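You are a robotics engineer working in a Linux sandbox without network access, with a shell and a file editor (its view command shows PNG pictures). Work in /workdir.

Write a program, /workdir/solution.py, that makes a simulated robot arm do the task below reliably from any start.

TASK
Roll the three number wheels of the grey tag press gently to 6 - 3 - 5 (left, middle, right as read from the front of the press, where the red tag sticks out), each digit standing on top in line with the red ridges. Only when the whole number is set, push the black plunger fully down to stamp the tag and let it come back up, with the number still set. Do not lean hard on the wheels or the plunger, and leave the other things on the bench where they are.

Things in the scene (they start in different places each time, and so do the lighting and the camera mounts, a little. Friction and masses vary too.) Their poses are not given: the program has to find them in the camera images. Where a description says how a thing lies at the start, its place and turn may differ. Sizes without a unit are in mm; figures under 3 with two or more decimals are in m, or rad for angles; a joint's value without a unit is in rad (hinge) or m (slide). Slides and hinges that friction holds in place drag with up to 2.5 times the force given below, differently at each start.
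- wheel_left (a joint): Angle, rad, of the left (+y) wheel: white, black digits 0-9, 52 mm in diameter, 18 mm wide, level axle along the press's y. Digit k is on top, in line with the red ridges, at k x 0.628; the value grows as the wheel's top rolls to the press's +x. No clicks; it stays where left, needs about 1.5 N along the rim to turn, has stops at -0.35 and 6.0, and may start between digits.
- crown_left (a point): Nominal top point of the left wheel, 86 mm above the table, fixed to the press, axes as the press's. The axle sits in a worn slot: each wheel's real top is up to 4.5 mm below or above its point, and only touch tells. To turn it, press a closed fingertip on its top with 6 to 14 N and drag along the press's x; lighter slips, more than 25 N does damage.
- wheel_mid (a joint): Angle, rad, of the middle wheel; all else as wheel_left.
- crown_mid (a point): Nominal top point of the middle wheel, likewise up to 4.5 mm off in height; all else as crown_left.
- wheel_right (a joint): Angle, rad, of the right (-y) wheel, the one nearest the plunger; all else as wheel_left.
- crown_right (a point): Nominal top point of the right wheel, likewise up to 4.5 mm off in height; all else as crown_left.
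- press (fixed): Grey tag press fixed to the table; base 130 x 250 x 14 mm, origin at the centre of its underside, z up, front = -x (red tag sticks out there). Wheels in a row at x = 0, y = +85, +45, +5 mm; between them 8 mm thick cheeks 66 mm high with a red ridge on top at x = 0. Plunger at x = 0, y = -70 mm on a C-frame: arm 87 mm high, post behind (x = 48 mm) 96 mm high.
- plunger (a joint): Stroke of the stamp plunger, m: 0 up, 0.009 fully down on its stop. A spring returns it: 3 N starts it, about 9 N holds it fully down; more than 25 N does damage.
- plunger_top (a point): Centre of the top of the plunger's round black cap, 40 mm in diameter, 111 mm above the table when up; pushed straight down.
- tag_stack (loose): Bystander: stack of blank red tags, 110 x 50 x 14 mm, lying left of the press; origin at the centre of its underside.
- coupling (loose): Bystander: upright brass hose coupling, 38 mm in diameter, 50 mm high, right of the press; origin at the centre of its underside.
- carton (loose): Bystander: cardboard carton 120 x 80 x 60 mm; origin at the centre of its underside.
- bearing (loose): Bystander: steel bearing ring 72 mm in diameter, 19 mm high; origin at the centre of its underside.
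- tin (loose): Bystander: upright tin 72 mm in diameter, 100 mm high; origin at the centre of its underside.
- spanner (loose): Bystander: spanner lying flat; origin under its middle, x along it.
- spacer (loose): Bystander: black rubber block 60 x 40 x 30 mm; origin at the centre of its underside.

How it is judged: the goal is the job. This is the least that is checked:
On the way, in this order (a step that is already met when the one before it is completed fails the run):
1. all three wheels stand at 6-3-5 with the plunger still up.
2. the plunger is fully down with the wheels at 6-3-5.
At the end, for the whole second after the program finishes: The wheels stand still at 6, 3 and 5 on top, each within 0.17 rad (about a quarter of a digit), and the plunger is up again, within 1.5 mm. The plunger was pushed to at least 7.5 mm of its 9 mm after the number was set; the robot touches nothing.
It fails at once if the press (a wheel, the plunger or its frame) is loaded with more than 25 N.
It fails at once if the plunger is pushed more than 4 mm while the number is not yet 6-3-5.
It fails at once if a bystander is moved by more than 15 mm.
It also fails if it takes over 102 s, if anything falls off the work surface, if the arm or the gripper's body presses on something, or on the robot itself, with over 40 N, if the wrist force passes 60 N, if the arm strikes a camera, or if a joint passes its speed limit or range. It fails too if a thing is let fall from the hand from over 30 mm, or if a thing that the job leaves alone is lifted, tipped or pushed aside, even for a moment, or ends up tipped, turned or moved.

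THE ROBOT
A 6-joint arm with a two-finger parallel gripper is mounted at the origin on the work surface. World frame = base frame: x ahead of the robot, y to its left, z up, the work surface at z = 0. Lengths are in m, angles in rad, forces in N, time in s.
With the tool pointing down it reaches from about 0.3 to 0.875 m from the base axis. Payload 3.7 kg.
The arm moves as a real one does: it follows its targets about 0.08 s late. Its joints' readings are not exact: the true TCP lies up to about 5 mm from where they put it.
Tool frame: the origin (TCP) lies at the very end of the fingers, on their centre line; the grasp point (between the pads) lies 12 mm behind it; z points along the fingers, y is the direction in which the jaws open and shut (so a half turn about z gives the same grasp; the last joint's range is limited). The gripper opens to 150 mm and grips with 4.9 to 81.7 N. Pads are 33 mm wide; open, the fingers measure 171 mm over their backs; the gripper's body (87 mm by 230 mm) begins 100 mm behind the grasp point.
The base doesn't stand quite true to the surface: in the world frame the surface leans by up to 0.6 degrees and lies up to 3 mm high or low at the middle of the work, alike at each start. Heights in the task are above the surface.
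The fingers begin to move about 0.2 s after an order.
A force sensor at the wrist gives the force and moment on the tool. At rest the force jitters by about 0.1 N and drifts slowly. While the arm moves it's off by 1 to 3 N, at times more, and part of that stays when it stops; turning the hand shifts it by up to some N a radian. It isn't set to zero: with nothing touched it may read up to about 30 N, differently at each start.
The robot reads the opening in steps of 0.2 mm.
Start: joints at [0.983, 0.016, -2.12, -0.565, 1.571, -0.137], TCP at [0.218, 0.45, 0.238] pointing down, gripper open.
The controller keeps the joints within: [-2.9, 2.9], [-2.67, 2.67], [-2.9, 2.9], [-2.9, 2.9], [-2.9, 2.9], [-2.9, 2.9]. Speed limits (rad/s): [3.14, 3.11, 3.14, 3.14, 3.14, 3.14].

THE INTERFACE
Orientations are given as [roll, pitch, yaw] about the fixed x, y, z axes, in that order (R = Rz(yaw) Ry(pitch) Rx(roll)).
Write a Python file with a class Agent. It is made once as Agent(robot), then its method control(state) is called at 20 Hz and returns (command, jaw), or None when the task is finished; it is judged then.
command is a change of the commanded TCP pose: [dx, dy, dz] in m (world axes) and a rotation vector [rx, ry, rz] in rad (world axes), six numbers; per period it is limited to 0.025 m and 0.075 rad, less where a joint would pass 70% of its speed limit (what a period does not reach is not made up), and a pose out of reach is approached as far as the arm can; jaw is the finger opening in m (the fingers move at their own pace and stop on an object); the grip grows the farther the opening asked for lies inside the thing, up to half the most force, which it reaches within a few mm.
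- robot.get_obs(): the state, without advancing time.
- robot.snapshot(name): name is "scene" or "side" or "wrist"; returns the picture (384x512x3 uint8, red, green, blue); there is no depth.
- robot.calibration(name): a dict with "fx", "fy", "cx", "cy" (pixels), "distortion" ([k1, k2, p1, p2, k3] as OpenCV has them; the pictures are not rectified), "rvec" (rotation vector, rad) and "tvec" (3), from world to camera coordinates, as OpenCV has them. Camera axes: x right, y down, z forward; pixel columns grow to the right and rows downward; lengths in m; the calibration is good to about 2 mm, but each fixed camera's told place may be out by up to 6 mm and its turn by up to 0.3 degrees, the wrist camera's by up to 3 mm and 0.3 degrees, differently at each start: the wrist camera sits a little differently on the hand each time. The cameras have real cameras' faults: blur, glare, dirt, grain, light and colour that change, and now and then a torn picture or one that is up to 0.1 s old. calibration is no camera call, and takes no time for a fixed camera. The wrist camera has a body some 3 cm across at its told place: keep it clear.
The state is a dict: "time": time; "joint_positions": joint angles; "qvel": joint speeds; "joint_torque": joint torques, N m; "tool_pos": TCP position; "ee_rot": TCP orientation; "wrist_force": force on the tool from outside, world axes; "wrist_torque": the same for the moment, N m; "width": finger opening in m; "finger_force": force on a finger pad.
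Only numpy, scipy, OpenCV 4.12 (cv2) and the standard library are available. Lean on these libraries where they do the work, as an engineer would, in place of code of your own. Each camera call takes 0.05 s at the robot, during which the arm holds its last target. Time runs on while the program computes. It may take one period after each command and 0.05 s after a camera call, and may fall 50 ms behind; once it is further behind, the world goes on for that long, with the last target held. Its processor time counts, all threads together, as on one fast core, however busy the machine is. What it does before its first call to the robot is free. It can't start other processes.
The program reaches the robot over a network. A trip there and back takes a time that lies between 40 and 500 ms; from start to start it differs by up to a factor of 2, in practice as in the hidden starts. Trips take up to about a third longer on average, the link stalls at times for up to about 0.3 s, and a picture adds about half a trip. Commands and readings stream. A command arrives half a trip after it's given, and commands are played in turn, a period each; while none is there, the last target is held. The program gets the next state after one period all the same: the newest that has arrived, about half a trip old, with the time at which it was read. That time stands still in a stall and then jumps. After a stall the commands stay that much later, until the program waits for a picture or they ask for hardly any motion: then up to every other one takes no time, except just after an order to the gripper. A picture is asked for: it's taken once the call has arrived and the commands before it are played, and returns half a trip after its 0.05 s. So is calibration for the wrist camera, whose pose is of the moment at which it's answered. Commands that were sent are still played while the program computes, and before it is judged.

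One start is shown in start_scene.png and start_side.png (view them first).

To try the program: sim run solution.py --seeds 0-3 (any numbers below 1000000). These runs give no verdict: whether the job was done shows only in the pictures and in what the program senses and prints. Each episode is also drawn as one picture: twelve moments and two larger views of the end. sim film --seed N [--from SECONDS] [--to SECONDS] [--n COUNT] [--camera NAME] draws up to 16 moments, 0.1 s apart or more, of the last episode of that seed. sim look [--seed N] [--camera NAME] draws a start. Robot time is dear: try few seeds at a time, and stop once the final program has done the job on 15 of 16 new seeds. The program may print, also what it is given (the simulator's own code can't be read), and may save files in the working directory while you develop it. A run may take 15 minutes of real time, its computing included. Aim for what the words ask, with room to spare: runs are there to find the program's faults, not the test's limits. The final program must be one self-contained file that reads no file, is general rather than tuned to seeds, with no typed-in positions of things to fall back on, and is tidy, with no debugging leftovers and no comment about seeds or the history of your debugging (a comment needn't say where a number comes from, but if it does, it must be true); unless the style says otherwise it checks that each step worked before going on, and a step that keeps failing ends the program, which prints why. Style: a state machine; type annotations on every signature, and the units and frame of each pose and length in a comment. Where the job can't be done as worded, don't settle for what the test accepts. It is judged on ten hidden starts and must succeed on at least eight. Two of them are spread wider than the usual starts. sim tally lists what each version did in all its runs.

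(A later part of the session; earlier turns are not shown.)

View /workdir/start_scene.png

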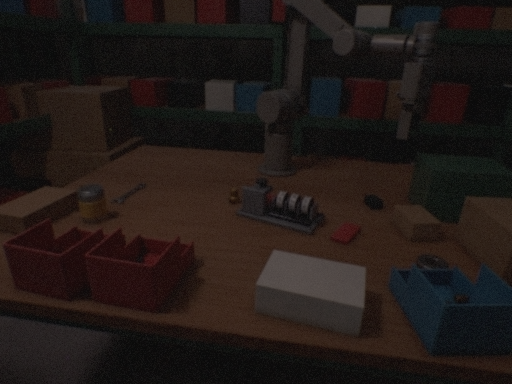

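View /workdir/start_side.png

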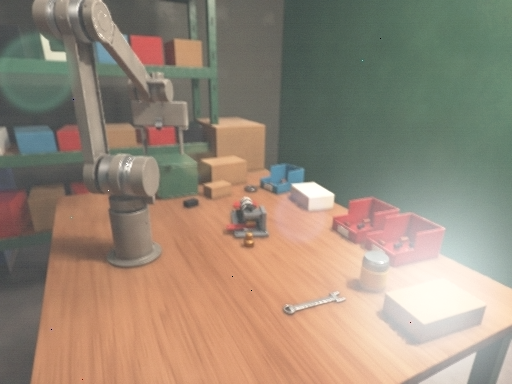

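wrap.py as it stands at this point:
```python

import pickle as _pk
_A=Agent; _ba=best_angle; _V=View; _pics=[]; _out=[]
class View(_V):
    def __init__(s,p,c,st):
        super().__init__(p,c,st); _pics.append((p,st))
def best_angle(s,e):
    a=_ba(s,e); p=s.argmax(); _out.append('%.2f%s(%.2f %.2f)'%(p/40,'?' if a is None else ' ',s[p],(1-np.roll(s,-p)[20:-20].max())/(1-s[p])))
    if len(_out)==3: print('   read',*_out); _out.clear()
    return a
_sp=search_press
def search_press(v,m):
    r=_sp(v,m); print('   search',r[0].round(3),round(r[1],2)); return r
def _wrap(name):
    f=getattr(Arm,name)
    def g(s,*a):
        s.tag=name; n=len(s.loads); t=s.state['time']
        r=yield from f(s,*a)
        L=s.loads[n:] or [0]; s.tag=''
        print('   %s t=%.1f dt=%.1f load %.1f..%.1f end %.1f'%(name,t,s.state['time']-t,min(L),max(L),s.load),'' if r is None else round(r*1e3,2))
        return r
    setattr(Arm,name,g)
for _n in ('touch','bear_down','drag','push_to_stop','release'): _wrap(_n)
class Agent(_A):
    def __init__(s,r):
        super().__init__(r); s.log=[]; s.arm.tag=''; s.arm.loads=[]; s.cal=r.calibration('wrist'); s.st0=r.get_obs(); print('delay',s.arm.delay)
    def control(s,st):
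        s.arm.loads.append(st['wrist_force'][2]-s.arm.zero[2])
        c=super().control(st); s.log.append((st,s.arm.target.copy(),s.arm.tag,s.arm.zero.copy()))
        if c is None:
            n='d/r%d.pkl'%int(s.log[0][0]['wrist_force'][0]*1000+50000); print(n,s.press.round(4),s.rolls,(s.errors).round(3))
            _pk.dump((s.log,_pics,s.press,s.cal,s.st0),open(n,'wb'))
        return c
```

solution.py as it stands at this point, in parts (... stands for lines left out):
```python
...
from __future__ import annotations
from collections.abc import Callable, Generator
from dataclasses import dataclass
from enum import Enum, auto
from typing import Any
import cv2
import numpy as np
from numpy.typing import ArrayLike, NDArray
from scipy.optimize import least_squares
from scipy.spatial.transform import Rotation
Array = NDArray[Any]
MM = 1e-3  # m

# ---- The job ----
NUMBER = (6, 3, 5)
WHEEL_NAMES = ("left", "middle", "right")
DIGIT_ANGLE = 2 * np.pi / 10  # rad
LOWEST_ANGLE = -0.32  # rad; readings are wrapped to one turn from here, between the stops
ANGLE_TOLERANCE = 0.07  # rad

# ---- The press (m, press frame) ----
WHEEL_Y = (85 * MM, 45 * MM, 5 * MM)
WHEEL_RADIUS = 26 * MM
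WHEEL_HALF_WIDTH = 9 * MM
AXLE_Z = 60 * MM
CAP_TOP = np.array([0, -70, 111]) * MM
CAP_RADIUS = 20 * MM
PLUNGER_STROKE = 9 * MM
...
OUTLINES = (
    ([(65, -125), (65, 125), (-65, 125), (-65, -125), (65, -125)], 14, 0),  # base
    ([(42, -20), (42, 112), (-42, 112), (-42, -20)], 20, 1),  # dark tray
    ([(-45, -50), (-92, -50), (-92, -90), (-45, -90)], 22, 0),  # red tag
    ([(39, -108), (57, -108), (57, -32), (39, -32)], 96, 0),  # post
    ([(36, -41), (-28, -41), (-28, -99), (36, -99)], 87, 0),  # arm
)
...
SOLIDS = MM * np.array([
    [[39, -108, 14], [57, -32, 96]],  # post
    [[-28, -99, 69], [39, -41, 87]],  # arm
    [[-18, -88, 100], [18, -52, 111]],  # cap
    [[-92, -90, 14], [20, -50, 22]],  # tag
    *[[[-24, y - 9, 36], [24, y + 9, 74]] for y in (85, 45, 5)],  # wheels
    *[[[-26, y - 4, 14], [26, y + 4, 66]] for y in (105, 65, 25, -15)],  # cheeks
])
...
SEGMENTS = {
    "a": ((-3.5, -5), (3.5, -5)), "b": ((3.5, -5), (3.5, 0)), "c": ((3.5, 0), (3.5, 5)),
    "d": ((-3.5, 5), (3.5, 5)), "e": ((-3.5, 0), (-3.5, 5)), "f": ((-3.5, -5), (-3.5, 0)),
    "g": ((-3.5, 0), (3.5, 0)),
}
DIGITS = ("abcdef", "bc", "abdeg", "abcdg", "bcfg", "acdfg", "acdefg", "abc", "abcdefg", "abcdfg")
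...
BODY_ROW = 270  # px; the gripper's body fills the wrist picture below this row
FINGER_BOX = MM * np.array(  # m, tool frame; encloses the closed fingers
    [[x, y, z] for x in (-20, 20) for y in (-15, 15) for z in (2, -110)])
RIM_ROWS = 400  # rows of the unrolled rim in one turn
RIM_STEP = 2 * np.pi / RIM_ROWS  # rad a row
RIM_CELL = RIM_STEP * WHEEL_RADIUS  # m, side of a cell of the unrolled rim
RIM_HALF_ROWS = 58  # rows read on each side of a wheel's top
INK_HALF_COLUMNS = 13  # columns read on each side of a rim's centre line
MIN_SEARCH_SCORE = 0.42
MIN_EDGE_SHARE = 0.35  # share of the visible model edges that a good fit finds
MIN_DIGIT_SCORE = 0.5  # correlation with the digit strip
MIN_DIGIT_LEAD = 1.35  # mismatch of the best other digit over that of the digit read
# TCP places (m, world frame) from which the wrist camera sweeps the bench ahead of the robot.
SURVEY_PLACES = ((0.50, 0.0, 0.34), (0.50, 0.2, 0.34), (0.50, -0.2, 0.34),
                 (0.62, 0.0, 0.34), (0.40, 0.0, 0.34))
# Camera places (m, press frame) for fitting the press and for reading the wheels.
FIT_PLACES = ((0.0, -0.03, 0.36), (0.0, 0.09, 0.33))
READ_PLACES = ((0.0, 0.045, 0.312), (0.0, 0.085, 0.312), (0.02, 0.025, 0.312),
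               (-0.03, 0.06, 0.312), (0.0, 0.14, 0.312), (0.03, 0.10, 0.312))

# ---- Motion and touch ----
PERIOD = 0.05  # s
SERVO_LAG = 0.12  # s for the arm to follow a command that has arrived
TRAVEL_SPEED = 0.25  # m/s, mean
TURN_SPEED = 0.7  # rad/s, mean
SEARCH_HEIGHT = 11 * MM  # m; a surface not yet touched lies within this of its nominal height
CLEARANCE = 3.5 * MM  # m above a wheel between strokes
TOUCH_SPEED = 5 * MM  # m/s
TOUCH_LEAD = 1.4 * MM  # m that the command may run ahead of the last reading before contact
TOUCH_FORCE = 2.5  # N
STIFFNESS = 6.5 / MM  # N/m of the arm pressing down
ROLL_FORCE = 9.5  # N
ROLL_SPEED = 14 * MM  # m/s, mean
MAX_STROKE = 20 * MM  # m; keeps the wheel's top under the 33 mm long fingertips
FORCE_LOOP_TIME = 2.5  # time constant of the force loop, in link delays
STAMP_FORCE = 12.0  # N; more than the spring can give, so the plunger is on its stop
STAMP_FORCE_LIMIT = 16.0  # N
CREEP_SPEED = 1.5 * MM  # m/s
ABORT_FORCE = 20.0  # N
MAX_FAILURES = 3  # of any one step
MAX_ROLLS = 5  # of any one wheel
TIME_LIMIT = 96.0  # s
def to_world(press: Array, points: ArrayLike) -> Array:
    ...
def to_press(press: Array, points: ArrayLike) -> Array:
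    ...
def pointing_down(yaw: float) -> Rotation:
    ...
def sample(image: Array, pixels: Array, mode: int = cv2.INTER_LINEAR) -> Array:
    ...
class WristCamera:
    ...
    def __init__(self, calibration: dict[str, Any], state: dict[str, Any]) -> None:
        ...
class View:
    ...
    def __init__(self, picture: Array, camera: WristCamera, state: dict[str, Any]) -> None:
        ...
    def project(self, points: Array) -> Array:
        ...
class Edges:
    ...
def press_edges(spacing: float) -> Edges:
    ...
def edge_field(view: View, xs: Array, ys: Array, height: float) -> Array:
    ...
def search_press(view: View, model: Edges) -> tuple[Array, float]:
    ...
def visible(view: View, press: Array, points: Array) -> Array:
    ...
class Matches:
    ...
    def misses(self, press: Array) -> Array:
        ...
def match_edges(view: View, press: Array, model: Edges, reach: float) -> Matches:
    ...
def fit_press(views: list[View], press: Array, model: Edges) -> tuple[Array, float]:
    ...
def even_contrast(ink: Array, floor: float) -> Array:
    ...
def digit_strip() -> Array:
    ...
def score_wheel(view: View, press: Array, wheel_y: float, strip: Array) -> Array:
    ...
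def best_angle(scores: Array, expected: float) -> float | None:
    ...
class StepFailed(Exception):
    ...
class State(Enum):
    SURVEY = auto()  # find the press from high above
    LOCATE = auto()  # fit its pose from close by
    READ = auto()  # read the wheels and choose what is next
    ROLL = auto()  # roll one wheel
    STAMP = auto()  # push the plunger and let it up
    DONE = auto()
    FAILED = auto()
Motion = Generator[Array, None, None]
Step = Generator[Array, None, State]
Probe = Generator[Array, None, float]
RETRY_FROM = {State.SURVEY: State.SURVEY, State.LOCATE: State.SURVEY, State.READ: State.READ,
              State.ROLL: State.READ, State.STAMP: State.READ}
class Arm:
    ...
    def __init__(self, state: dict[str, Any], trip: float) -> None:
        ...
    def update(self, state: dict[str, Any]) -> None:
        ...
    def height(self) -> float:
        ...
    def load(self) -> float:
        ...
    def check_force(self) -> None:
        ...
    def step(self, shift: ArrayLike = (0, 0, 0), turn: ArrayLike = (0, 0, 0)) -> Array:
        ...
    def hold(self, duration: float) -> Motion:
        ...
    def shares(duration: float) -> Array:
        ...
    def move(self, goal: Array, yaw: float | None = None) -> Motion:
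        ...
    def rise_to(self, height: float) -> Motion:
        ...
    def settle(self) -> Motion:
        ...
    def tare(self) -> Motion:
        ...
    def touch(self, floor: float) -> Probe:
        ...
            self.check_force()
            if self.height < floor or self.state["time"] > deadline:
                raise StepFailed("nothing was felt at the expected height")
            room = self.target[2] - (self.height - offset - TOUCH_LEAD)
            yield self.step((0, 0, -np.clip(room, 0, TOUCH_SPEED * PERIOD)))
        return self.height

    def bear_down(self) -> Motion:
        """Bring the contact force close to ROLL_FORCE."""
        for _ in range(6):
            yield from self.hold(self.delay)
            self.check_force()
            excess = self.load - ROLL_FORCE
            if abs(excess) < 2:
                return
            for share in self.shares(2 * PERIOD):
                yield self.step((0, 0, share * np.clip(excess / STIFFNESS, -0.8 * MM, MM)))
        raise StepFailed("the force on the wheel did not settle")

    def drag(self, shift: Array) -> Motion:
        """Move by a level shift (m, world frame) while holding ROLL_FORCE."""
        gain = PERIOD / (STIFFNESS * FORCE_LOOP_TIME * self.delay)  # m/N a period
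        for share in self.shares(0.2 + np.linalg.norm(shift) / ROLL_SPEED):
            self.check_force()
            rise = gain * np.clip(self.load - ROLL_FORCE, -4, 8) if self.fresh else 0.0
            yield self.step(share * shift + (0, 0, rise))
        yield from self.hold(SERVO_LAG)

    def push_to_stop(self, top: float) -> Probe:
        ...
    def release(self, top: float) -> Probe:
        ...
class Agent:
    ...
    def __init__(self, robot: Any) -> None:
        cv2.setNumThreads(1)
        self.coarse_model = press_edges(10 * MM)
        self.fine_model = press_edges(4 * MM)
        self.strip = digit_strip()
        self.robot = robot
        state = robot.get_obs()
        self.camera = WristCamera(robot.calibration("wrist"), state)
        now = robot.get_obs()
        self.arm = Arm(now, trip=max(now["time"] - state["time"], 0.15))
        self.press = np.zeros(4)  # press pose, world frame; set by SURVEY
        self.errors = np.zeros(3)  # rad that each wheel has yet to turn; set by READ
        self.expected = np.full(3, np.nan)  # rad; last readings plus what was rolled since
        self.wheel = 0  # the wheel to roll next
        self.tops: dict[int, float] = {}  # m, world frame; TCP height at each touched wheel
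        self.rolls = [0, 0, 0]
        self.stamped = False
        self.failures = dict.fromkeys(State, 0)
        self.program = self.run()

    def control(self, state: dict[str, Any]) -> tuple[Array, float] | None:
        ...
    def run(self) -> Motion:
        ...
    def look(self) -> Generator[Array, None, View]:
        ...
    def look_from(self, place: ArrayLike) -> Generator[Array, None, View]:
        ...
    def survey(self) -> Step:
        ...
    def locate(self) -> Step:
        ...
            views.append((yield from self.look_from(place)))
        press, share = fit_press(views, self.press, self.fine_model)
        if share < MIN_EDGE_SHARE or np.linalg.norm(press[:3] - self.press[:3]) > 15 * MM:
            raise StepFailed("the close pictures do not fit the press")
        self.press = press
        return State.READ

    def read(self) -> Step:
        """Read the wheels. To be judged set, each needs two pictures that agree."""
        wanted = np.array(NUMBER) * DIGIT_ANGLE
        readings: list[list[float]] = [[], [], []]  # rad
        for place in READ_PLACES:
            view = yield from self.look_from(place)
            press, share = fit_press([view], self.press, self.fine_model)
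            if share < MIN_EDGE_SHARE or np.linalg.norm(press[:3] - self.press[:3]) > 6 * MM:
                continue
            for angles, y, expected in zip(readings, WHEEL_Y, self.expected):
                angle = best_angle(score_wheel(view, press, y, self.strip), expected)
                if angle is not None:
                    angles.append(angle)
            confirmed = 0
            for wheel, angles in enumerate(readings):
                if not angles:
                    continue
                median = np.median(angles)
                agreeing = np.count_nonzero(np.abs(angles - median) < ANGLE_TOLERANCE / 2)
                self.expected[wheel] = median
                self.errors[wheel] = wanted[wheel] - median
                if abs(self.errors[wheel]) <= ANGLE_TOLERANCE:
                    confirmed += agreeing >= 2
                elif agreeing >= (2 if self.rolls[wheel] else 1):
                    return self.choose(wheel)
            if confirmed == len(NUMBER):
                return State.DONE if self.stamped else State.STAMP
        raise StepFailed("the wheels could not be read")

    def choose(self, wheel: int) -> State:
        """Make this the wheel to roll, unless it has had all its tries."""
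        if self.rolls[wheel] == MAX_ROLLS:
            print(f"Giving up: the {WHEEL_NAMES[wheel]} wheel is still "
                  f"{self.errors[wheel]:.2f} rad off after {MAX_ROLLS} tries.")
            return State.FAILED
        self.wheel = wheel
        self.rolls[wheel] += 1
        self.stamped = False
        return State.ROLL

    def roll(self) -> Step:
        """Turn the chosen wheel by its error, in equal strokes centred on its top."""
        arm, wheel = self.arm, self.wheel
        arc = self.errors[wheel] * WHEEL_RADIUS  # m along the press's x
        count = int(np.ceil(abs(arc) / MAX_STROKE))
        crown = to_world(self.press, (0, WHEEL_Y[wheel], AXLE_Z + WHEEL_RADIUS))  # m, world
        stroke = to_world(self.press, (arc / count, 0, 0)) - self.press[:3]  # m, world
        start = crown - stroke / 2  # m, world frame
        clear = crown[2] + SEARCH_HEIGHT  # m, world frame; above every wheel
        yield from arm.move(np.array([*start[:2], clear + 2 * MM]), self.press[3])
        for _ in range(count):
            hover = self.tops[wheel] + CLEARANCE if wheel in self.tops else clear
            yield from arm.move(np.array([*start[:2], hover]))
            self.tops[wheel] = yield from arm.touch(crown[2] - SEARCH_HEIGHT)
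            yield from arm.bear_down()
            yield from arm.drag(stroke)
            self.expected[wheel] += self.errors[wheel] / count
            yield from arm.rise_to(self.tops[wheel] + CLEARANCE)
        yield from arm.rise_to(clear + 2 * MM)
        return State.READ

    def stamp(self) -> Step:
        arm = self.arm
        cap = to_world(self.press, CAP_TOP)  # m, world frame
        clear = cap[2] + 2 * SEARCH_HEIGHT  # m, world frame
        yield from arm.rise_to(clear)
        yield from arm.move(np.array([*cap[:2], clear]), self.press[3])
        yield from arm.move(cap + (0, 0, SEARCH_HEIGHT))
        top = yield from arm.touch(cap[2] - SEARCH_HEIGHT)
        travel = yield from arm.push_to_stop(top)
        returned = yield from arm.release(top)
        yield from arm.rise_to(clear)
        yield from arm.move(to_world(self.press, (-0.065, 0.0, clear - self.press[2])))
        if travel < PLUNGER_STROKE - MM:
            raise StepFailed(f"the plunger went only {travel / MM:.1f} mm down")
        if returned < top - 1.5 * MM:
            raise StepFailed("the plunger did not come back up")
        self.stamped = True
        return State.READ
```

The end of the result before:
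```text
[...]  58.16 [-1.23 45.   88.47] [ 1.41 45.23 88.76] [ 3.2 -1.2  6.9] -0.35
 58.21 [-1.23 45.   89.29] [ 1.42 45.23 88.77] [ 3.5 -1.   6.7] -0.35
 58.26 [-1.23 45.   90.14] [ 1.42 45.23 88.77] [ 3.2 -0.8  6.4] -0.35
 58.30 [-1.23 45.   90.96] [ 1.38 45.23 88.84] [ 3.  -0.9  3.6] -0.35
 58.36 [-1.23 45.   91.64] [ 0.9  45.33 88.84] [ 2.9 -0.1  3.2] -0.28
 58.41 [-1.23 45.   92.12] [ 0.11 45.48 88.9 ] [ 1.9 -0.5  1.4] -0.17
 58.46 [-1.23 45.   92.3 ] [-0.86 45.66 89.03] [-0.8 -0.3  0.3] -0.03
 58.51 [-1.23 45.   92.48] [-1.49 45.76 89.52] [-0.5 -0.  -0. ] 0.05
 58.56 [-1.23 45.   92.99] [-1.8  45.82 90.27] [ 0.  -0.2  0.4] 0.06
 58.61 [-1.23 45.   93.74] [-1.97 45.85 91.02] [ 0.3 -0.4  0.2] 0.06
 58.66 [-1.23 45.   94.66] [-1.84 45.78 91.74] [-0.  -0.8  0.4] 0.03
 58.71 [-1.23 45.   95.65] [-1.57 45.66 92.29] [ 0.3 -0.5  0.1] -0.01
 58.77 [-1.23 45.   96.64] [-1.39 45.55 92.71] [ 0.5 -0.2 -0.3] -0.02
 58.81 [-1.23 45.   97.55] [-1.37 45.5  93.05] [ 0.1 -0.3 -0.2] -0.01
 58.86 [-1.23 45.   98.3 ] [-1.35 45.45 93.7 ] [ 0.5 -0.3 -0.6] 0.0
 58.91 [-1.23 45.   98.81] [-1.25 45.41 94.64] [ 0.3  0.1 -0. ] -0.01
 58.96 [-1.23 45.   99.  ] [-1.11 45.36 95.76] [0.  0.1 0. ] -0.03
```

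```bash
cd /workdir; python3 - <<'E'
s=open('solution.py').read()
def rep(a,b):
    global s
    assert s.count(a)==1,a
    s=s.replace(a,b)
rep("ANGLE_TOLERANCE = 0.07  # rad\n","AIM_TOLERANCE = 0.06  # rad\nACCEPT_TOLERANCE = 0.10  # rad; for a wheel rolled three times already, and after the stamp\n")
rep('''READ_PLACES = ((0.0, 0.045, 0.312), (0.0, 0.085, 0.312), (0.02, 0.025, 0.312),
               (-0.03, 0.06, 0.312), (0.0, 0.14, 0.312), (0.03, 0.10, 0.312))''',
'''READ_PLACES = ((0.0, 0.07, 0.312), (0.0, 0.135, 0.312), (0.0, -0.03, 0.335),
               (0.0, 0.02, 0.312), (-0.03, 0.15, 0.312), (0.02, 0.11, 0.335))''')
rep("FIT_PLACES = ((0.0, -0.03, 0.36), (0.0, 0.09, 0.33))","FIT_PLACES = ((0.0, -0.03, 0.36), (0.0, 0.07, 0.312))")
rep("ROLL_FORCE = 9.5  # N","ROLL_FORCE = 10.0  # N\nDRAG_COUPLING = 0.8  # N; dragging away from the robot adds load, dragging back sheds it")
rep("MAX_STROKE = 20 * MM ","MAX_STROKE = 22 * MM ")
rep('''    def bear_down(self) -> Motion:
        """Bring the contact force close to ROLL_FORCE."""
''','''    def bear_down(self, force: float) -> Motion:
        """Bring the load close to a force (N)."""
''')
rep("excess = self.load - ROLL_FORCE\n            if abs(excess) < 2:","excess = self.load - force\n            if abs(excess) < 1.5:")
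rep('''        yield from self.hold(SERVO_LAG)

''','''
    def stroke(self, axis: Array, length: float, exact: bool) -> Probe:
        """From first contact, drag by length (m) along a level axis (world frame).

        The wrist flexes under load, so the distance (m) returned is the measured one.
        An exact stroke goes on until that is the length asked for.
        """
        start = self.state["tool_pos"]  # m, world frame
        direction = np.sign(length)
        yield from self.bear_down(ROLL_FORCE - direction * DRAG_COUPLING)
        for _ in range(4 if exact else 1):
            left = length - (self.state["tool_pos"] - start) @ axis
            if left * direction < 0.5 * MM:
                break
            yield from self.drag(left * axis)
            yield from self.hold(self.delay + PERIOD)
        return float((self.state["tool_pos"] - start) @ axis)

''')
a=s.index("    def read(self)"); b=s.index("    def choose(")
s=s[:a]+'''    def read(self) -> Step:
        """Read the wheels, from the clearest places first.

        One picture is enough to roll a wheel by; to count as set it needs two that agree.
        """
        readings: list[list[float]] = [[], [], []]  # rad
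        for index in np.argsort(-self.clarity, kind="stable"):
            view = yield from self.look_from(READ_PLACES[index])
            for _ in range(2):
                self.clarity[index] = self.take_readings(view, readings)
                confirmed = 0
                for wheel, angles in enumerate(readings):
                    if not angles:
                        continue
                    self.angles[wheel] = np.median(angles)
                    agreeing = np.count_nonzero(np.abs(angles - self.angles[wheel]) < 0.035)
                    if abs(self.error(wheel)) <= self.tolerance(wheel):
                        confirmed += agreeing >= 2
                    elif agreeing >= (2 if self.stamped else 1):
                        return self.choose(wheel)
                if confirmed == len(NUMBER):
                    return State.DONE if self.stamped else State.STAMP
                break
        raise StepFailed("the wheels could not be read")

    def take_readings(self, view: View, readings: list[list[float]]) -> float:
        """Add the angles (rad) that a view shows; return the poorest wheel's correlation."""
        press, share = fit_press([view], self.press, self.fine_model)
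        if share < MIN_EDGE_SHARE or np.linalg.norm(press[:3] - self.press[:3]) > 6 * MM:
            return 0.0
        curves = [score_wheel(view, press, y, self.strip) for y in WHEEL_Y]
        for angles, scores, expected in zip(readings, curves, self.angles):
            angle = best_angle(scores, expected)
            if angle is not None:
                angles.append(angle)
        return min(float(scores.max()) for scores in curves)

    def error(self, wheel: int) -> float:
        """Angle (rad) that a wheel has yet to turn."""
        return NUMBER[wheel] * DIGIT_ANGLE - self.angles[wheel]

    def tolerance(self, wheel: int) -> float:
        """Error (rad) within which a wheel counts as set."""
        return ACCEPT_TOLERANCE if self.stamped or self.rolls[wheel] >= 3 else AIM_TOLERANCE

'''+s[b:]
a=s.index("            for _ in range(2):\n                self.clarity"); b=s.index("                break\n        raise StepFailed(\"the wheels")
body=s[a:b].split("\n",1)[1]
s=s[:a]+"".join(l[4:] for l in body.splitlines(True))+s[b+len("                break\n"):]
rep("self.errors[wheel]:.2f","self.error(wheel):.2f")
rep('''        self.errors = np.zeros(3)  # rad that each wheel has yet to turn; set by READ
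        self.expected = np.full(3, np.nan)  # rad; last readings plus what was rolled since
''','''        self.angles = np.full(3, np.nan)  # rad; last readings plus what was rolled since
        self.clarity = np.full(len(READ_PLACES), 0.7)  # how well each place last showed them
''')
a=s.index("        arc = self.errors"); b=s.index("    def stamp(")
s=s[:a]+'''        crown = to_world(self.press, (0, WHEEL_Y[wheel], AXLE_Z + WHEEL_RADIUS))  # m, world frame
        axis = to_world(self.press, (1, 0, 0)) - self.press[:3]  # the press's x, world frame
        clear = crown[2] + SEARCH_HEIGHT  # m, world frame; above every wheel
        count = int(np.ceil(abs(self.error(wheel)) * WHEEL_RADIUS / MAX_STROKE))
        for left in range(count, 0, -1):
            length = np.clip(self.error(wheel) * WHEEL_RADIUS / left,
                             -1.1 * MAX_STROKE, 1.1 * MAX_STROKE)  # m along the axis
            start = crown - axis * length / 2  # m, world frame
            if left == count:
                yield from arm.move(np.array([*start[:2], clear]), self.press[3])
            if wheel in self.tops:
                yield from arm.move(np.array([*start[:2], self.tops[wheel] + CLEARANCE]))
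            self.tops[wheel] = yield from arm.touch(crown[2] - SEARCH_HEIGHT)
            rolled = yield from arm.stroke(axis, length, exact=left == 1)
            self.angles[wheel] += rolled / WHEEL_RADIUS
            yield from arm.rise_to(self.tops[wheel] + CLEARANCE)
        yield from arm.rise_to(clear)
        return State.READ

'''+s[b:]
open('solution.py','w').write(s)
w=open('wrap.py').read()
w=w.replace("def g(s,*a):","def g(s,*a,**k):").replace("f(s,*a)","f(s,*a,**k)").replace("'bear_down','drag'","'stroke'").replace("(s.errors).round(3)","[round(float(s.error(i)),3) for i in range(3)]").replace("'' if r is None else round(r*1e3,2))","'' if r is None else round(r*1e3,2), round(a[1]*1e3,1) if name=='stroke' else '')")
open('wrap.py','w').write(w)
E
cat solution.py wrap.py > dev.py; sim run dev.py --seeds 0-2
```

```text
seed 0: ran (81.39 s, 0.42 s of it while the program computed)
  peaks (forces smoothed over 0.04 s; joint_speed as a share of its limit): {'wrist_N': 32.39, 'joint_speed': 0.27}
  printed:
    delay 0.27
       search [ 0.529 -0.074  0.     0.   ] 0.74
       read 3.30?(0.44 1.13) 4.78 (0.68 1.71) 4.92 (0.85 2.57)
       touch t=8.9 dt=5.0 load -0.6..3.3 end 3.3 83.79 
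       stroke t=13.9 dt=2.4 load 5.0..10.4 end 9.4 -13.47 -14.5
       touch t=17.4 dt=1.8 load -0.8..4.7 end 4.7 83.77 
       stroke t=19.2 dt=3.1 load 5.5..10.9 end 9.4 -15.49 -15.5
       read 3.33 (0.80 2.24) 3.00 (0.83 2.73) 4.95 (0.87 3.01)
       touch t=26.0 dt=3.7 load -0.3..3.7 end 3.7 87.1 
       stroke t=29.7 dt=2.6 load 4.7..11.7 end 10.6 22.06 21.8
       touch t=33.3 dt=1.8 load -0.2..2.7 end 2.7 87.16 
       stroke t=35.0 dt=2.4 load 4.7..11.6 end 11.1 21.79 21.6
       read 6.03 (0.83 1.53) 2.98 (0.84 2.86) 4.95 (0.87 2.85)
       read 6.00?(0.41 1.10) 2.98 (0.52 1.21) 4.97 (0.55 1.36)
       read 6.00?(0.49 1.14) 2.95 (0.52 1.26) 4.95 (0.62 1.43)
       read 6.05 (0.83 1.74) 3.00 (0.85 3.11) 5.00 (0.84 2.51)
       touch t=47.3 dt=4.7 load -0.5..2.6 end 2.6 108.55 
    STAMP failed: the contact force rose to 22 N
       read 6.05 (0.84 1.70) 3.00 (0.85 3.01) 5.00 (0.84 2.47)
       read 6.03 (0.82 1.49) 3.00 (0.83 2.56) 4.95 (0.88 3.08)
       touch t=59.9 dt=4.5 load -0.7..2.5 end 2.5 109.08 
    STAMP failed: the contact force rose to 22 N
       read 6.05 (0.84 1.65) 2.98 (0.86 3.13) 5.00 (0.84 2.49)
       read 6.03 (0.83 1.59) 3.00 (0.83 2.68) 4.95 (0.88 3.08)
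       touch t=72.6 dt=4.6 load -0.5..2.6 end 2.6 108.98 
    STAMP failed: the contact force rose to 21 N
    Giving up: STAMP failed 3 times.
    d/r53557.pkl [ 0.5281 -0.0741 -0.001  -0.0306] [1, 1, 0] [-0.024, 0.008, 0.016]
seed 1: ran (96.39 s, 0.38 s of it while the program computed)
  peaks (forces smoothed over 0.04 s; joint_speed as a share of its limit): {'wrist_N': 24.31, 'joint_speed': 0.27}
  printed:
    delay 0.27
       search [0.49  0.16  0.    0.471] 0.59
       read 4.30 (0.85 2.68) 4.95 (0.88 3.03) 2.98 (0.88 3.63)
       touch t=8.1 dt=2.7 load -0.8..2.5 end 2.5 87.59 
       stroke t=10.8 dt=1.8 load 5.1..11.3 end 10.1 13.87 13.9
       touch t=13.6 dt=1.6 load -0.6..3.9 end 3.9 87.63 
       stroke t=15.2 dt=2.2 load 5.2..13.0 end 11.0 13.67 13.9
       read 5.83 (0.88 1.90) 4.95 (0.88 2.93) 2.98 (0.87 3.40)
       touch t=21.1 dt=1.6 load -0.4..4.0 end 4.0 87.61 
       stroke t=22.6 dt=1.4 load 5.8..11.8 end 9.2 2.73 2.9
       read 5.95 (0.86 1.73) 4.95 (0.88 2.91) 2.98 (0.88 3.45)
       touch t=27.2 dt=2.7 load -0.3..2.6 end 2.6 88.9 
       stroke t=29.8 dt=2.5 load 6.3..10.1 end 9.0 -14.11 -15.9
       touch t=33.4 dt=1.5 load -0.3..2.8 end 2.8 88.88 
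       stroke t=34.9 dt=3.3 load 6.7..13.2 end 8.7 -17.68 -17.7
       read 5.95 (0.86 1.71) 3.25 (0.85 2.81) 2.95 (0.87 3.25)
       touch t=41.9 dt=1.5 load -0.3..2.6 end 2.6 88.92 
       stroke t=43.4 dt=2.4 load 6.4..10.3 end 8.3 -3.91 -4.1
       read 5.95 (0.86 1.66) 3.02 (0.86 3.01) 2.95 (0.87 3.25)
       touch t=48.9 dt=3.1 load -0.5..3.2 end 3.2 85.67 
       stroke t=52.0 dt=2.0 load 5.2..11.4 end 9.9 16.61 16.7
       touch t=55.0 dt=1.6 load -0.5..3.4 end 3.4 85.66 
       stroke t=56.6 dt=2.0 load 5.4..10.9 end 10.2 16.68 16.9
       read 5.95 (0.86 1.62) 3.02 (0.86 3.03) 4.70 (0.90 3.84)
       touch t=62.4 dt=1.6 load -0.6..4.1 end 4.1 85.62 
       stroke t=64.0 dt=1.1 load 5.8..10.5 end 9.1 4.85 4.9
       read 5.95 (0.86 1.63) 3.02 (0.86 2.97) 4.97 (0.89 3.35)
       read 5.97 (0.83 1.73) 3.02 (0.86 3.15) 4.95 (0.89 3.53)
       touch t=71.2 dt=4.2 load -0.4..2.7 end 2.7 109.41 
    STAMP failed: the contact force rose to 23 N
       read 5.95 (0.87 1.72) 3.02 (0.87 3.13) 4.97 (0.89 3.41)
       read 5.97 (0.83 1.76) 3.02 (0.86 3.12) 4.95 (0.89 3.45)
       touch t=83.2 dt=3.6 load -0.4..2.5 end 2.5 109.65 
       push_to_stop t=86.8 dt=2.2 load 2.7..17.6 end 17.5 8.07 
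       release t=89.0 dt=1.8 load -0.3..17.6 end 0.2 110.71 
       read 5.95 (0.86 1.66) 3.02 (0.86 3.05) 4.97 (0.89 3.46)
       read 5.95 (0.83 1.77) 3.02 (0.86 3.04) 4.95 (0.90 3.62)
    Done: the number is set and the tag is stamped.
    d/r51042.pkl [ 0.4928  0.1635 -0.0005  0.4533] [2, 2, 2] [0.031, -0.016, 0.024]
seed 2: ran (75.96 s, 0.23 s of it while the program computed)
  peaks (forces smoothed over 0.04 s; joint_speed as a share of its limit): {'wrist_N': 30.23, 'joint_speed': 0.27}
  printed:
    delay 0.27
       search [ 0.568 -0.08   0.    -0.314] 0.73
       read 4.38 (0.82 2.24) 5.00 (0.87 3.02) 5.05 (0.87 2.94)
       touch t=8.7 dt=2.8 load -0.9..3.5 end 3.5 89.09 
       stroke t=11.4 dt=2.1 load 4.7..10.2 end 9.9 13.46 13.3
       touch t=14.6 dt=1.7 load -0.3..2.7 end 2.7 89.11 
       stroke t=16.3 dt=2.2 load 4.8..10.8 end 10.2 13.11 13.1
       read 6.03 (0.84 1.54) 5.00 (0.87 2.96) 5.05 (0.87 2.92)
       touch t=21.9 dt=3.9 load -0.5..2.6 end 2.6 85.18 
       stroke t=25.9 dt=2.6 load 3.7..10.8 end 9.5 -15.46 -16.3
       touch t=29.5 dt=1.7 load -0.6..3.7 end 3.7 85.17 
       stroke t=31.2 dt=3.2 load 3.5..11.8 end 9.8 -17.25 -17.2
       read 6.05 (0.84 1.48) 2.92 (0.88 3.43) 5.08 (0.87 2.90)
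       read 6.05 (0.83 1.58) 2.92 (0.89 3.88) 5.05 (0.90 3.68)
       touch t=40.9 dt=4.3 load -0.5..2.6 end 2.6 108.98 
    STAMP failed: the contact force rose to 21 N
       read 6.03 (0.84 1.53) 2.92 (0.88 3.43) 5.05 (0.87 2.90)
       read 6.05 (0.84 1.62) 2.92 (0.90 4.05) 5.05 (0.90 3.66)
       touch t=53.1 dt=3.9 load -0.5..3.0 end 3.0 108.72 
       push_to_stop t=57.0 dt=2.1 load 2.9..25.4 end 24.7 7.34 
       release t=59.1 dt=1.7 load 0.5..25.0 end 0.5 110.46 
    STAMP failed: the plunger went only 7.3 mm down
       read 6.05 (0.84 1.68) 2.92 (0.90 4.05) 5.05 (0.90 3.62)
       read 6.03 (0.84 1.55) 2.92 (0.88 3.40) 5.08 (0.87 2.89)
       touch t=68.2 dt=3.9 load -0.4..3.0 end 3.0 109.32 
    STAMP failed: the contact force rose to 20 N
    Giving up: STAMP failed 3 times.
    d/r49700.pkl [ 0.5676 -0.0783 -0.0012 -0.299 ] [1, 1, 0] [-0.024, 0.047, -0.039]
seed 0 drawn, picture: /workdir/pics/film_12_0.png
seed 1 drawn, picture: /workdir/pics/film_12_1.png
seed 2 drawn, picture: /workdir/pics/film_12_2.png
3 run
```

```bash
cd /workdir; cat > t6.py <<'E'
import pickle,numpy as np,sys
from solution import *
log,pics,q,_,_=pickle.load(open(sys.argv[1],'rb'))
for l in log:
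    if float(sys.argv[2])<l[0]['time']<float(sys.argv[3]): print(l[2][:5],'%.2f'%l[0]['time'],(to_press(q,l[1])*1e3).round(2)[2],(to_press(q,l[0]['tool_pos'])*1e3).round(2),to_press(q*[0,0,0,1],l[0]['wrist_force']-l[3]).round(1))
E
python3 t6.py d/r49700.pkl 55.5 60.9; python3 t6.py d/r53557.pkl 50.6 54.6
```

```text
touch 55.51 114.06 [  0.16 -69.47 115.73] [ 0.1 -0.   0.2]
touch 55.56 113.81 [  0.14 -69.47 115.47] [ 0.1 -0.1  0.1]
touch 55.61 113.57 [  0.12 -69.47 115.24] [ 0.2 -0.   0.1]
touch 55.66 113.38 [ 1.0000e-01 -6.9470e+01  1.1504e+02] [-0.1 -0.1  0. ]
touch 55.71 113.22 [ 1.1000e-01 -6.9470e+01  1.1489e+02] [-0.1 -0.   0.2]
touch 55.76 113.06 [  0.14 -69.47 114.72] [0.  0.  0.2]
touch 55.81 112.85 [  0.16 -69.46 114.51] [ 0.  -0.1  0.4]
touch 55.86 112.61 [  0.15 -69.47 114.27] [ 0.1 -0.1  0.8]
touch 55.91 112.36 [  0.13 -69.46 114.03] [-0.1  0.2  0.6]
touch 55.96 112.15 [ 1.0000e-01 -6.9470e+01  1.1382e+02] [-0.3  0.   0.4]
touch 56.01 111.99 [ 1.1000e-01 -6.9460e+01  1.1366e+02] [-0.1 -0.2  0.3]
touch 56.05 111.86 [  0.13 -69.47 113.52] [-0.  -0.2  0.1]
touch 56.11 111.63 [  0.15 -69.47 113.29] [ 0.2 -0.3  0.3]
touch 56.16 111.4 [  0.15 -69.47 113.06] [0.1 0.1 0.1]
touch 56.21 111.15 [  0.13 -69.47 112.81] [ 0.1  0.2 -0. ]
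touch 56.26 110.93 [ 1.100e-01 -6.946e+01  1.126e+02] [0.3 0.2 0.2]
touch 56.30 110.78 [ 1.0000e-01 -6.9460e+01  1.1245e+02] [-0.2 -0.  -0.1]
touch 56.36 110.61 [  0.14 -69.47 112.28] [ 0.3 -0.1 -0. ]
touch 56.40 110.46 [  0.15 -69.47 112.12] [ 0.1 -0.3  0.1]
touch 56.46 110.21 [  0.16 -69.47 111.86] [-0.1  0.3  0.7]
touch 56.51 110.02 [  0.19 -69.47 111.69] [-1.   0.3  1.7]
touch 56.56 109.86 [  0.19 -69.47 111.53] [-1.3  0.3  1.9]
touch 56.61 109.7 [  0.19 -69.48 111.37] [-1.2  0.2  2.2]
touch 56.66 109.55 [  0.2  -69.47 111.21] [-1.4  0.4  2. ]
touch 56.71 109.35 [  0.2  -69.46 111.01] [-1.2  0.2  2.1]
touch 56.76 109.14 [  0.2  -69.48 110.8 ] [-1.3 -0.   2.3]
touch 56.81 108.94 [  0.2  -69.47 110.61] [-1.3  0.3  2.5]
touch 56.86 108.77 [  0.2  -69.47 110.43] [-1.   0.2  2.2]
touch 56.91 108.6 [  0.2  -69.47 110.27] [-1.   0.3  2.3]
touch 56.95 108.46 [  0.2  -69.47 110.13] [-1.1  0.3  2.5]
push_ 57.01 108.21 [  0.21 -69.47 109.9 ] [-1.3  0.1  3. ]
push_ 57.05 107.96 [  0.21 -69.46 109.74] [-1.1  0.4  3. ]
push_ 57.11 107.71 [  0.21 -69.46 109.51] [-1.   0.5  3.1]
push_ 57.16 107.46 [  0.21 -69.46 109.33] [-1.4  0.3  2.9]
push_ 57.21 107.21 [  0.22 -69.47 109.18] [-1.6  0.5  3.1]
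push_ 57.25 106.96 [  0.22 -69.46 109.02] [-1.7  0.   3.4]
push_ 57.31 106.71 [  0.22 -69.47 108.76] [-1.5  0.3  3.4]
push_ 57.36 106.46 [  0.22 -69.47 108.51] [-1.2  0.1  3.7]
push_ 57.41 106.21 [  0.23 -69.46 108.25] [-1.4  0.3  3.9]
push_ 57.46 105.96 [  0.22 -69.47 107.99] [-1.6  0.7  4.1]
push_ 57.51 105.71 [  0.23 -69.46 107.75] [-1.9  0.7  4.6]
push_ 57.56 105.46 [  0.23 -69.46 107.5 ] [-1.9  0.4  4.4]
push_ 57.61 105.21 [  0.23 -69.47 107.25] [-1.9  0.5  4.4]
push_ 57.66 104.96 [  0.24 -69.46 107.01] [-1.8  0.5  4.4]
push_ 57.71 104.71 [  0.24 -69.47 106.76] [-2.   0.8  4.7]
push_ 57.76 104.46 [  0.25 -69.46 106.52] [-2.1  0.5  5.3]
push_ 57.81 104.21 [  0.25 -69.46 106.27] [-2.1  0.5  5.2]
push_ 57.86 103.96 [  0.25 -69.46 106.02] [-2.3  0.7  5.5]
push_ 57.91 103.71 [  0.26 -69.46 105.78] [-2.3  0.4  5.6]
push_ 57.96 103.46 [  0.25 -69.45 105.53] [-2.3  0.6  5.6]
push_ 58.00 103.21 [  0.26 -69.46 105.33] [-2.6  0.5  5.8]
push_ 58.05 102.96 [  0.26 -69.45 105.09] [-2.6  0.7  6. ]
push_ 58.11 102.71 [  0.27 -69.45 104.81] [-2.9  0.7  5.8]
push_ 58.15 102.46 [  0.27 -69.46 104.61] [-2.7  0.8  5.9]
push_ 58.21 102.21 [  0.27 -69.45 104.33] [-3.  1.  6.]
push_ 58.26 101.96 [  0.28 -69.46 104.1 ] [-3.1  0.8  6.2]
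push_ 58.31 101.71 [  0.28 -69.46 103.86] [-3.2  0.9  6.4]
push_ 58.35 101.46 [  0.28 -69.45 103.66] [-3.2  0.7  6.8]
push_ 58.41 101.21 [  0.29 -69.45 103.38] [-2.9  0.7  6.9]
push_ 58.45 100.96 [  0.29 -69.45 103.18] [-3.   0.7  6.9]
push_ 58.51 100.71 [  0.3  -69.45 102.91] [-3.4  0.7  7. ]
push_ 58.56 100.64 [  0.32 -69.45 102.71] [-6.5  1.2 11.2]
push_ 58.61 100.64 [  0.36 -69.45 102.65] [-10.7   1.5  16.7]
push_ 58.65 100.64 [  0.36 -69.46 102.64] [-11.9   1.3  18.1]
push_ 58.71 100.64 [  0.38 -69.46 102.6 ] [-15.1   1.6  22.1]
push_ 58.76 100.64 [  0.4  -69.45 102.57] [-17.3   1.7  25. ]
push_ 58.81 100.64 [  0.39 -69.46 102.56] [-17.8   1.6  25.4]
push_ 58.85 100.64 [  0.4  -69.46 102.56] [-17.3   1.7  24.9]
push_ 58.91 100.64 [  0.4  -69.46 102.57] [-17.6   1.7  25. ]
push_ 58.96 100.64 [  0.4  -69.46 102.57] [-17.6   1.6  25. ]
push_ 59.01 100.64 [  0.4  -69.46 102.57] [-17.5   1.9  24.7]
push_ 59.05 100.64 [  0.39 -69.46 102.56] [-17.5   1.7  24.7]
relea 59.11 101.01 [  0.4  -69.46 102.57] [-17.4   1.7  24.7]
relea 59.16 101.39 [  0.4  -69.46 102.57] [-17.3   1.6  24.6]
relea 59.21 101.76 [  0.4  -69.45 102.57] [-17.5   1.7  24.8]
relea 59.26 102.14 [  0.4  -69.46 102.57] [-17.5   1.6  24.9]
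relea 59.31 102.51 [  0.4  -69.46 102.56] [-17.4   1.9  25. ]
relea 59.36 102.89 [  0.4  -69.46 102.57] [-17.3   1.6  24.7]
relea 59.41 103.26 [  0.4  -69.46 102.57] [-17.3   1.5  24.4]
relea 59.46 103.64 [  0.35 -69.45 102.62] [-11.    1.3  19.5]
relea 59.51 104.01 [  0.32 -69.45 102.69] [-6.   0.9 12.7]
relea 59.55 104.39 [  0.29 -69.45 102.72] [-3.4  0.9  9.4]
relea 59.61 104.76 [  0.26 -69.45 102.82] [-1.   0.6  7.3]
relea 59.66 105.14 [  0.26 -69.45 103.03] [-0.9  0.5  7.2]
relea 59.71 105.51 [  0.26 -69.45 103.33] [-1.3  0.5  6.8]
relea 59.75 105.89 [  0.25 -69.45 103.61] [-1.   0.3  6.4]
relea 59.81 106.26 [  0.24 -69.45 104.03] [-0.5  0.6  6.1]
relea 59.86 106.64 [  0.24 -69.46 104.39] [-0.4  0.5  6.4]
relea 59.91 107.01 [  0.23 -69.45 104.74] [-0.3  0.3  5.8]
relea 59.96 107.39 [  0.22 -69.45 105.1 ] [-0.2  0.7  5.6]
relea 60.01 107.76 [  0.22 -69.45 105.46] [-0.2  0.5  5.2]
relea 60.06 108.14 [  0.21 -69.46 105.81] [-0.3  0.5  5. ]
relea 60.11 108.51 [  0.21 -69.45 106.17] [0.1 0.3 5.2]
relea 60.16 108.89 [  0.19 -69.46 106.54] [0.6 0.2 4.5]
relea 60.21 109.26 [  0.18 -69.46 106.99] [1.1 0.2 4.8]
relea 60.26 109.64 [  0.18 -69.46 107.5 ] [ 0.9 -0.3  3.8]
relea 60.31 110.01 [  0.17 -69.46 108.01] [1.3 0.  3.4]
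relea 60.35 110.39 [  0.16 -69.46 108.43] [ 1.3 -0.2  3.8]
relea 60.41 110.76 [  0.15 -69.46 108.98] [ 1.8 -0.1  3.4]
relea 60.46 111.14 [  0.14 -69.46 109.42] [2.  0.2 3.3]
relea 60.51 111.51 [  0.14 -69.46 109.85] [2.1 0.2 3. ]
relea 60.56 111.89 [  0.12 -69.46 110.26] [ 2.4 -0.1  2.7]
relea 60.61 112.26 [  0.12 -69.46 110.65] [2.6 0.  2.3]
relea 60.66 112.64 [ 9.0000e-02 -6.9460e+01  1.1103e+02] [ 1.6 -0.3  2.1]
relea 60.71 113.01 [  0.   -69.46 111.35] [ 1.7 -0.1  2. ]
relea 60.76 113.39 [-1.1000e-01 -6.9440e+01  1.1165e+02] [ 1.9 -0.5  1.8]
 60.81 113.77 [ -0.25 -69.43 111.91] [ 0.7 -0.2  0.5]
 60.85 114.84 [ -0.58 -69.4  111.94] [ 0.3  0.1 -0.1]
touch 50.63 112.42 [  0.23 -69.51 113.98] [ 0.2  0.1 -0. ]
touch 50.68 112.18 [  0.19 -69.5  113.84] [0.3 0.5 0.1]
touch 50.73 112.17 [  0.23 -69.51 113.83] [-0.1  0.1  0.2]
touch 50.73 112.17 [  0.23 -69.51 113.83] [-0.1  0.1  0.2]
touch 50.73 112.17 [  0.23 -69.51 113.83] [-0.1  0.1  0.2]
touch 50.88 111.92 [  0.33 -69.55 113.45] [-0.2  0.3 -0.1]
touch 50.93 111.67 [  0.29 -69.54 113.17] [-0.1  0.2 -0.2]
touch 50.98 111.42 [  0.22 -69.5  112.93] [ 0.2  0.1 -0.2]
touch 51.02 111.18 [  0.22 -69.51 112.84] [ 0.1 -0.  -0.1]
touch 51.08 111.07 [  0.25 -69.52 112.73] [ 0.   0.  -0.1]
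touch 51.13 110.99 [  0.28 -69.53 112.65] [-0.   0.  -0.1]
touch 51.18 110.85 [  0.32 -69.54 112.51] [0.  0.1 0.1]
touch 51.23 110.61 [  0.32 -69.54 112.27] [-0.1  0.3  0. ]
touch 51.28 110.36 [  0.29 -69.54 111.99] [ 0.1  0.2 -0. ]
touch 51.33 110.11 [  0.25 -69.52 111.76] [0.  0.2 0.2]
touch 51.38 109.88 [  0.21 -69.51 111.54] [ 0.   0.1 -0.2]
touch 51.43 109.81 [  0.24 -69.51 111.47] [-0.3  0.3  0.5]
touch 51.48 109.72 [  0.25 -69.52 111.39] [-1.4  1.   1.2]
touch 51.52 109.64 [  0.25 -69.52 111.3 ] [-1.2  1.   1.6]
touch 51.58 109.39 [  0.25 -69.52 111.03] [-1.3  0.9  1.9]
touch 51.63 109.14 [  0.26 -69.52 110.78] [-1.4  1.1  1.9]
touch 51.68 108.89 [  0.26 -69.52 110.54] [-1.5  0.9  2.2]
touch 51.73 108.74 [  0.27 -69.52 110.4 ] [-1.4  0.8  2. ]
touch 51.78 108.63 [  0.26 -69.52 110.3 ] [-1.4  1.   2.1]
touch 51.83 108.56 [  0.27 -69.52 110.22] [-1.6  1.   2.3]
touch 51.88 108.37 [  0.28 -69.52 110.03] [-1.9  1.   2.3]
touch 51.93 108.13 [  0.28 -69.52 109.79] [-2.1  0.8  2.2]
push_ 51.98 107.88 [  0.27 -69.52 109.54] [-2.1  0.9  2.6]
push_ 52.03 107.63 [  0.28 -69.52 109.35] [-1.8  0.9  2.5]
push_ 52.08 107.38 [  0.28 -69.52 109.23] [-2.1  1.   2.7]
push_ 52.13 107.13 [  0.28 -69.52 109.11] [-2.3  1.   3. ]
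push_ 52.18 106.88 [  0.29 -69.52 108.97] [-2.3  1.2  2.9]
push_ 52.23 106.63 [  0.29 -69.53 108.8 ] [-2.4  1.5  2.7]
push_ 52.28 106.38 [  0.29 -69.52 108.52] [-2.5  1.   3. ]
push_ 52.33 106.13 [  0.3  -69.53 108.27] [-2.6  1.2  3.3]
push_ 52.38 105.88 [  0.3  -69.53 108.01] [-2.6  1.2  3.5]
push_ 52.43 105.63 [  0.3  -69.53 107.76] [-2.9  1.3  3.7]
push_ 52.48 105.38 [  0.3  -69.53 107.51] [-2.5  1.   3.8]
push_ 52.53 105.13 [  0.3  -69.53 107.26] [-2.9  1.2  4. ]
push_ 52.58 104.88 [  0.31 -69.53 107.01] [-2.6  1.5  4. ]
push_ 52.63 104.63 [  0.31 -69.53 106.77] [-2.8  1.4  4.3]
push_ 52.67 104.38 [  0.32 -69.53 106.57] [-2.5  1.4  4. ]
push_ 52.73 104.13 [  0.32 -69.53 106.28] [-2.9  1.5  4.4]
push_ 52.77 103.88 [  0.32 -69.53 106.07] [-2.7  1.9  4.5]
push_ 52.83 103.63 [  0.32 -69.53 105.82] [-2.9  1.7  4.9]
push_ 52.88 103.38 [  0.32 -69.53 105.54] [-3.1  1.7  5.3]
push_ 52.92 103.13 [  0.33 -69.53 105.33] [-3.1  1.5  5.3]
push_ 52.98 102.88 [  0.33 -69.53 105.04] [-3.3  1.6  5.5]
push_ 53.02 102.63 [  0.34 -69.53 104.84] [-3.4  1.9  5.6]
push_ 53.08 102.38 [  0.34 -69.53 104.56] [-3.4  2.   5.8]
push_ 53.12 102.13 [  0.34 -69.53 104.36] [-3.7  2.1  5.8]
push_ 53.17 101.88 [  0.35 -69.53 104.13] [-3.4  2.1  6.3]
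push_ 53.23 101.63 [  0.35 -69.53 103.85] [-3.7  2.3  6.1]
push_ 53.27 101.38 [  0.35 -69.53 103.69] [-3.8  2.1  6.5]
push_ 53.33 101.13 [  0.36 -69.53 103.37] [-4.   2.4  6.3]
push_ 53.38 100.88 [  0.36 -69.53 103.12] [-4.3  2.5  6.4]
push_ 53.43 100.63 [  0.36 -69.53 102.89] [-4.4  2.7  7. ]
push_ 53.48 100.38 [  0.37 -69.54 102.69] [-4.6  2.7  7.1]
push_ 53.53 100.31 [  0.37 -69.54 102.41] [-4.3  2.3  6.8]
push_ 53.58 100.23 [  0.42 -69.55 102.26] [-9.   4.3 13.1]
push_ 53.63 100.66 [  0.43 -69.55 102.21] [-11.9   4.9  17.4]
push_ 53.68 101.86 [  0.45 -69.55 102.19] [-13.8   5.2  19.8]
push_ 53.73 103.67 [  0.47 -69.56 102.15] [-16.4   6.1  23.4]
push_ 53.78 105.93 [  0.48 -69.56 102.13] [-18.1   6.6  25.7]
push_ 53.83 108.5 [  0.48 -69.56 102.13] [-18.7   6.6  26. ]
push_ 53.88 111.22 [  0.48 -69.56 102.13] [-18.1   6.7  25.9]
push_ 53.93 113.94 [  0.45 -69.55 102.17] [-15.3   5.4  22.2]
push_ 53.97 116.51 [  0.35 -69.52 102.31] [-3.8  1.6  9. ]
push_ 54.02 118.78 [  0.31 -69.51 103.27] [-1.   0.6  5.9]
push_ 54.08 120.58 [  0.28 -69.51 105.28] [0.1 0.2 4.5]
push_ 54.13 121.78 [  0.25 -69.49 107.62] [ 0.2 -1.   3.3]
push_ 54.18 122.21 [  0.19 -69.49 110.28] [ 0.9 -1.   2. ]
push_ 54.23 122.14 [-3.0000e-02 -6.9390e+01  1.1295e+02] [ 0.5 -0.1  0.3]
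push_ 54.28 121.92 [ -0.32 -69.29 115.5 ] [0.6 0.1 0.2]
push_ 54.33 121.57 [ -0.26 -69.3  118.05] [ 0.4  0.2 -0.4]
push_ 54.38 121.1 [-6.0000e-02 -6.9380e+01  1.1998e+02] [ 0.6  0.5 -0.4]
push_ 54.43 120.52 [  0.25 -69.49 121.96] [0.5 0.6 0.5]
push_ 54.48 119.85 [  0.33 -69.51 122.79] [ 0.2 -0.4 -0. ]
push_ 54.53 119.1 [  0.16 -68.88 123.05] [ 0.6 -0.   0.2]
push_ 54.58 118.27 [ -1.07 -66.69 122.56] [ 0.6 -0.9  0.1]
```

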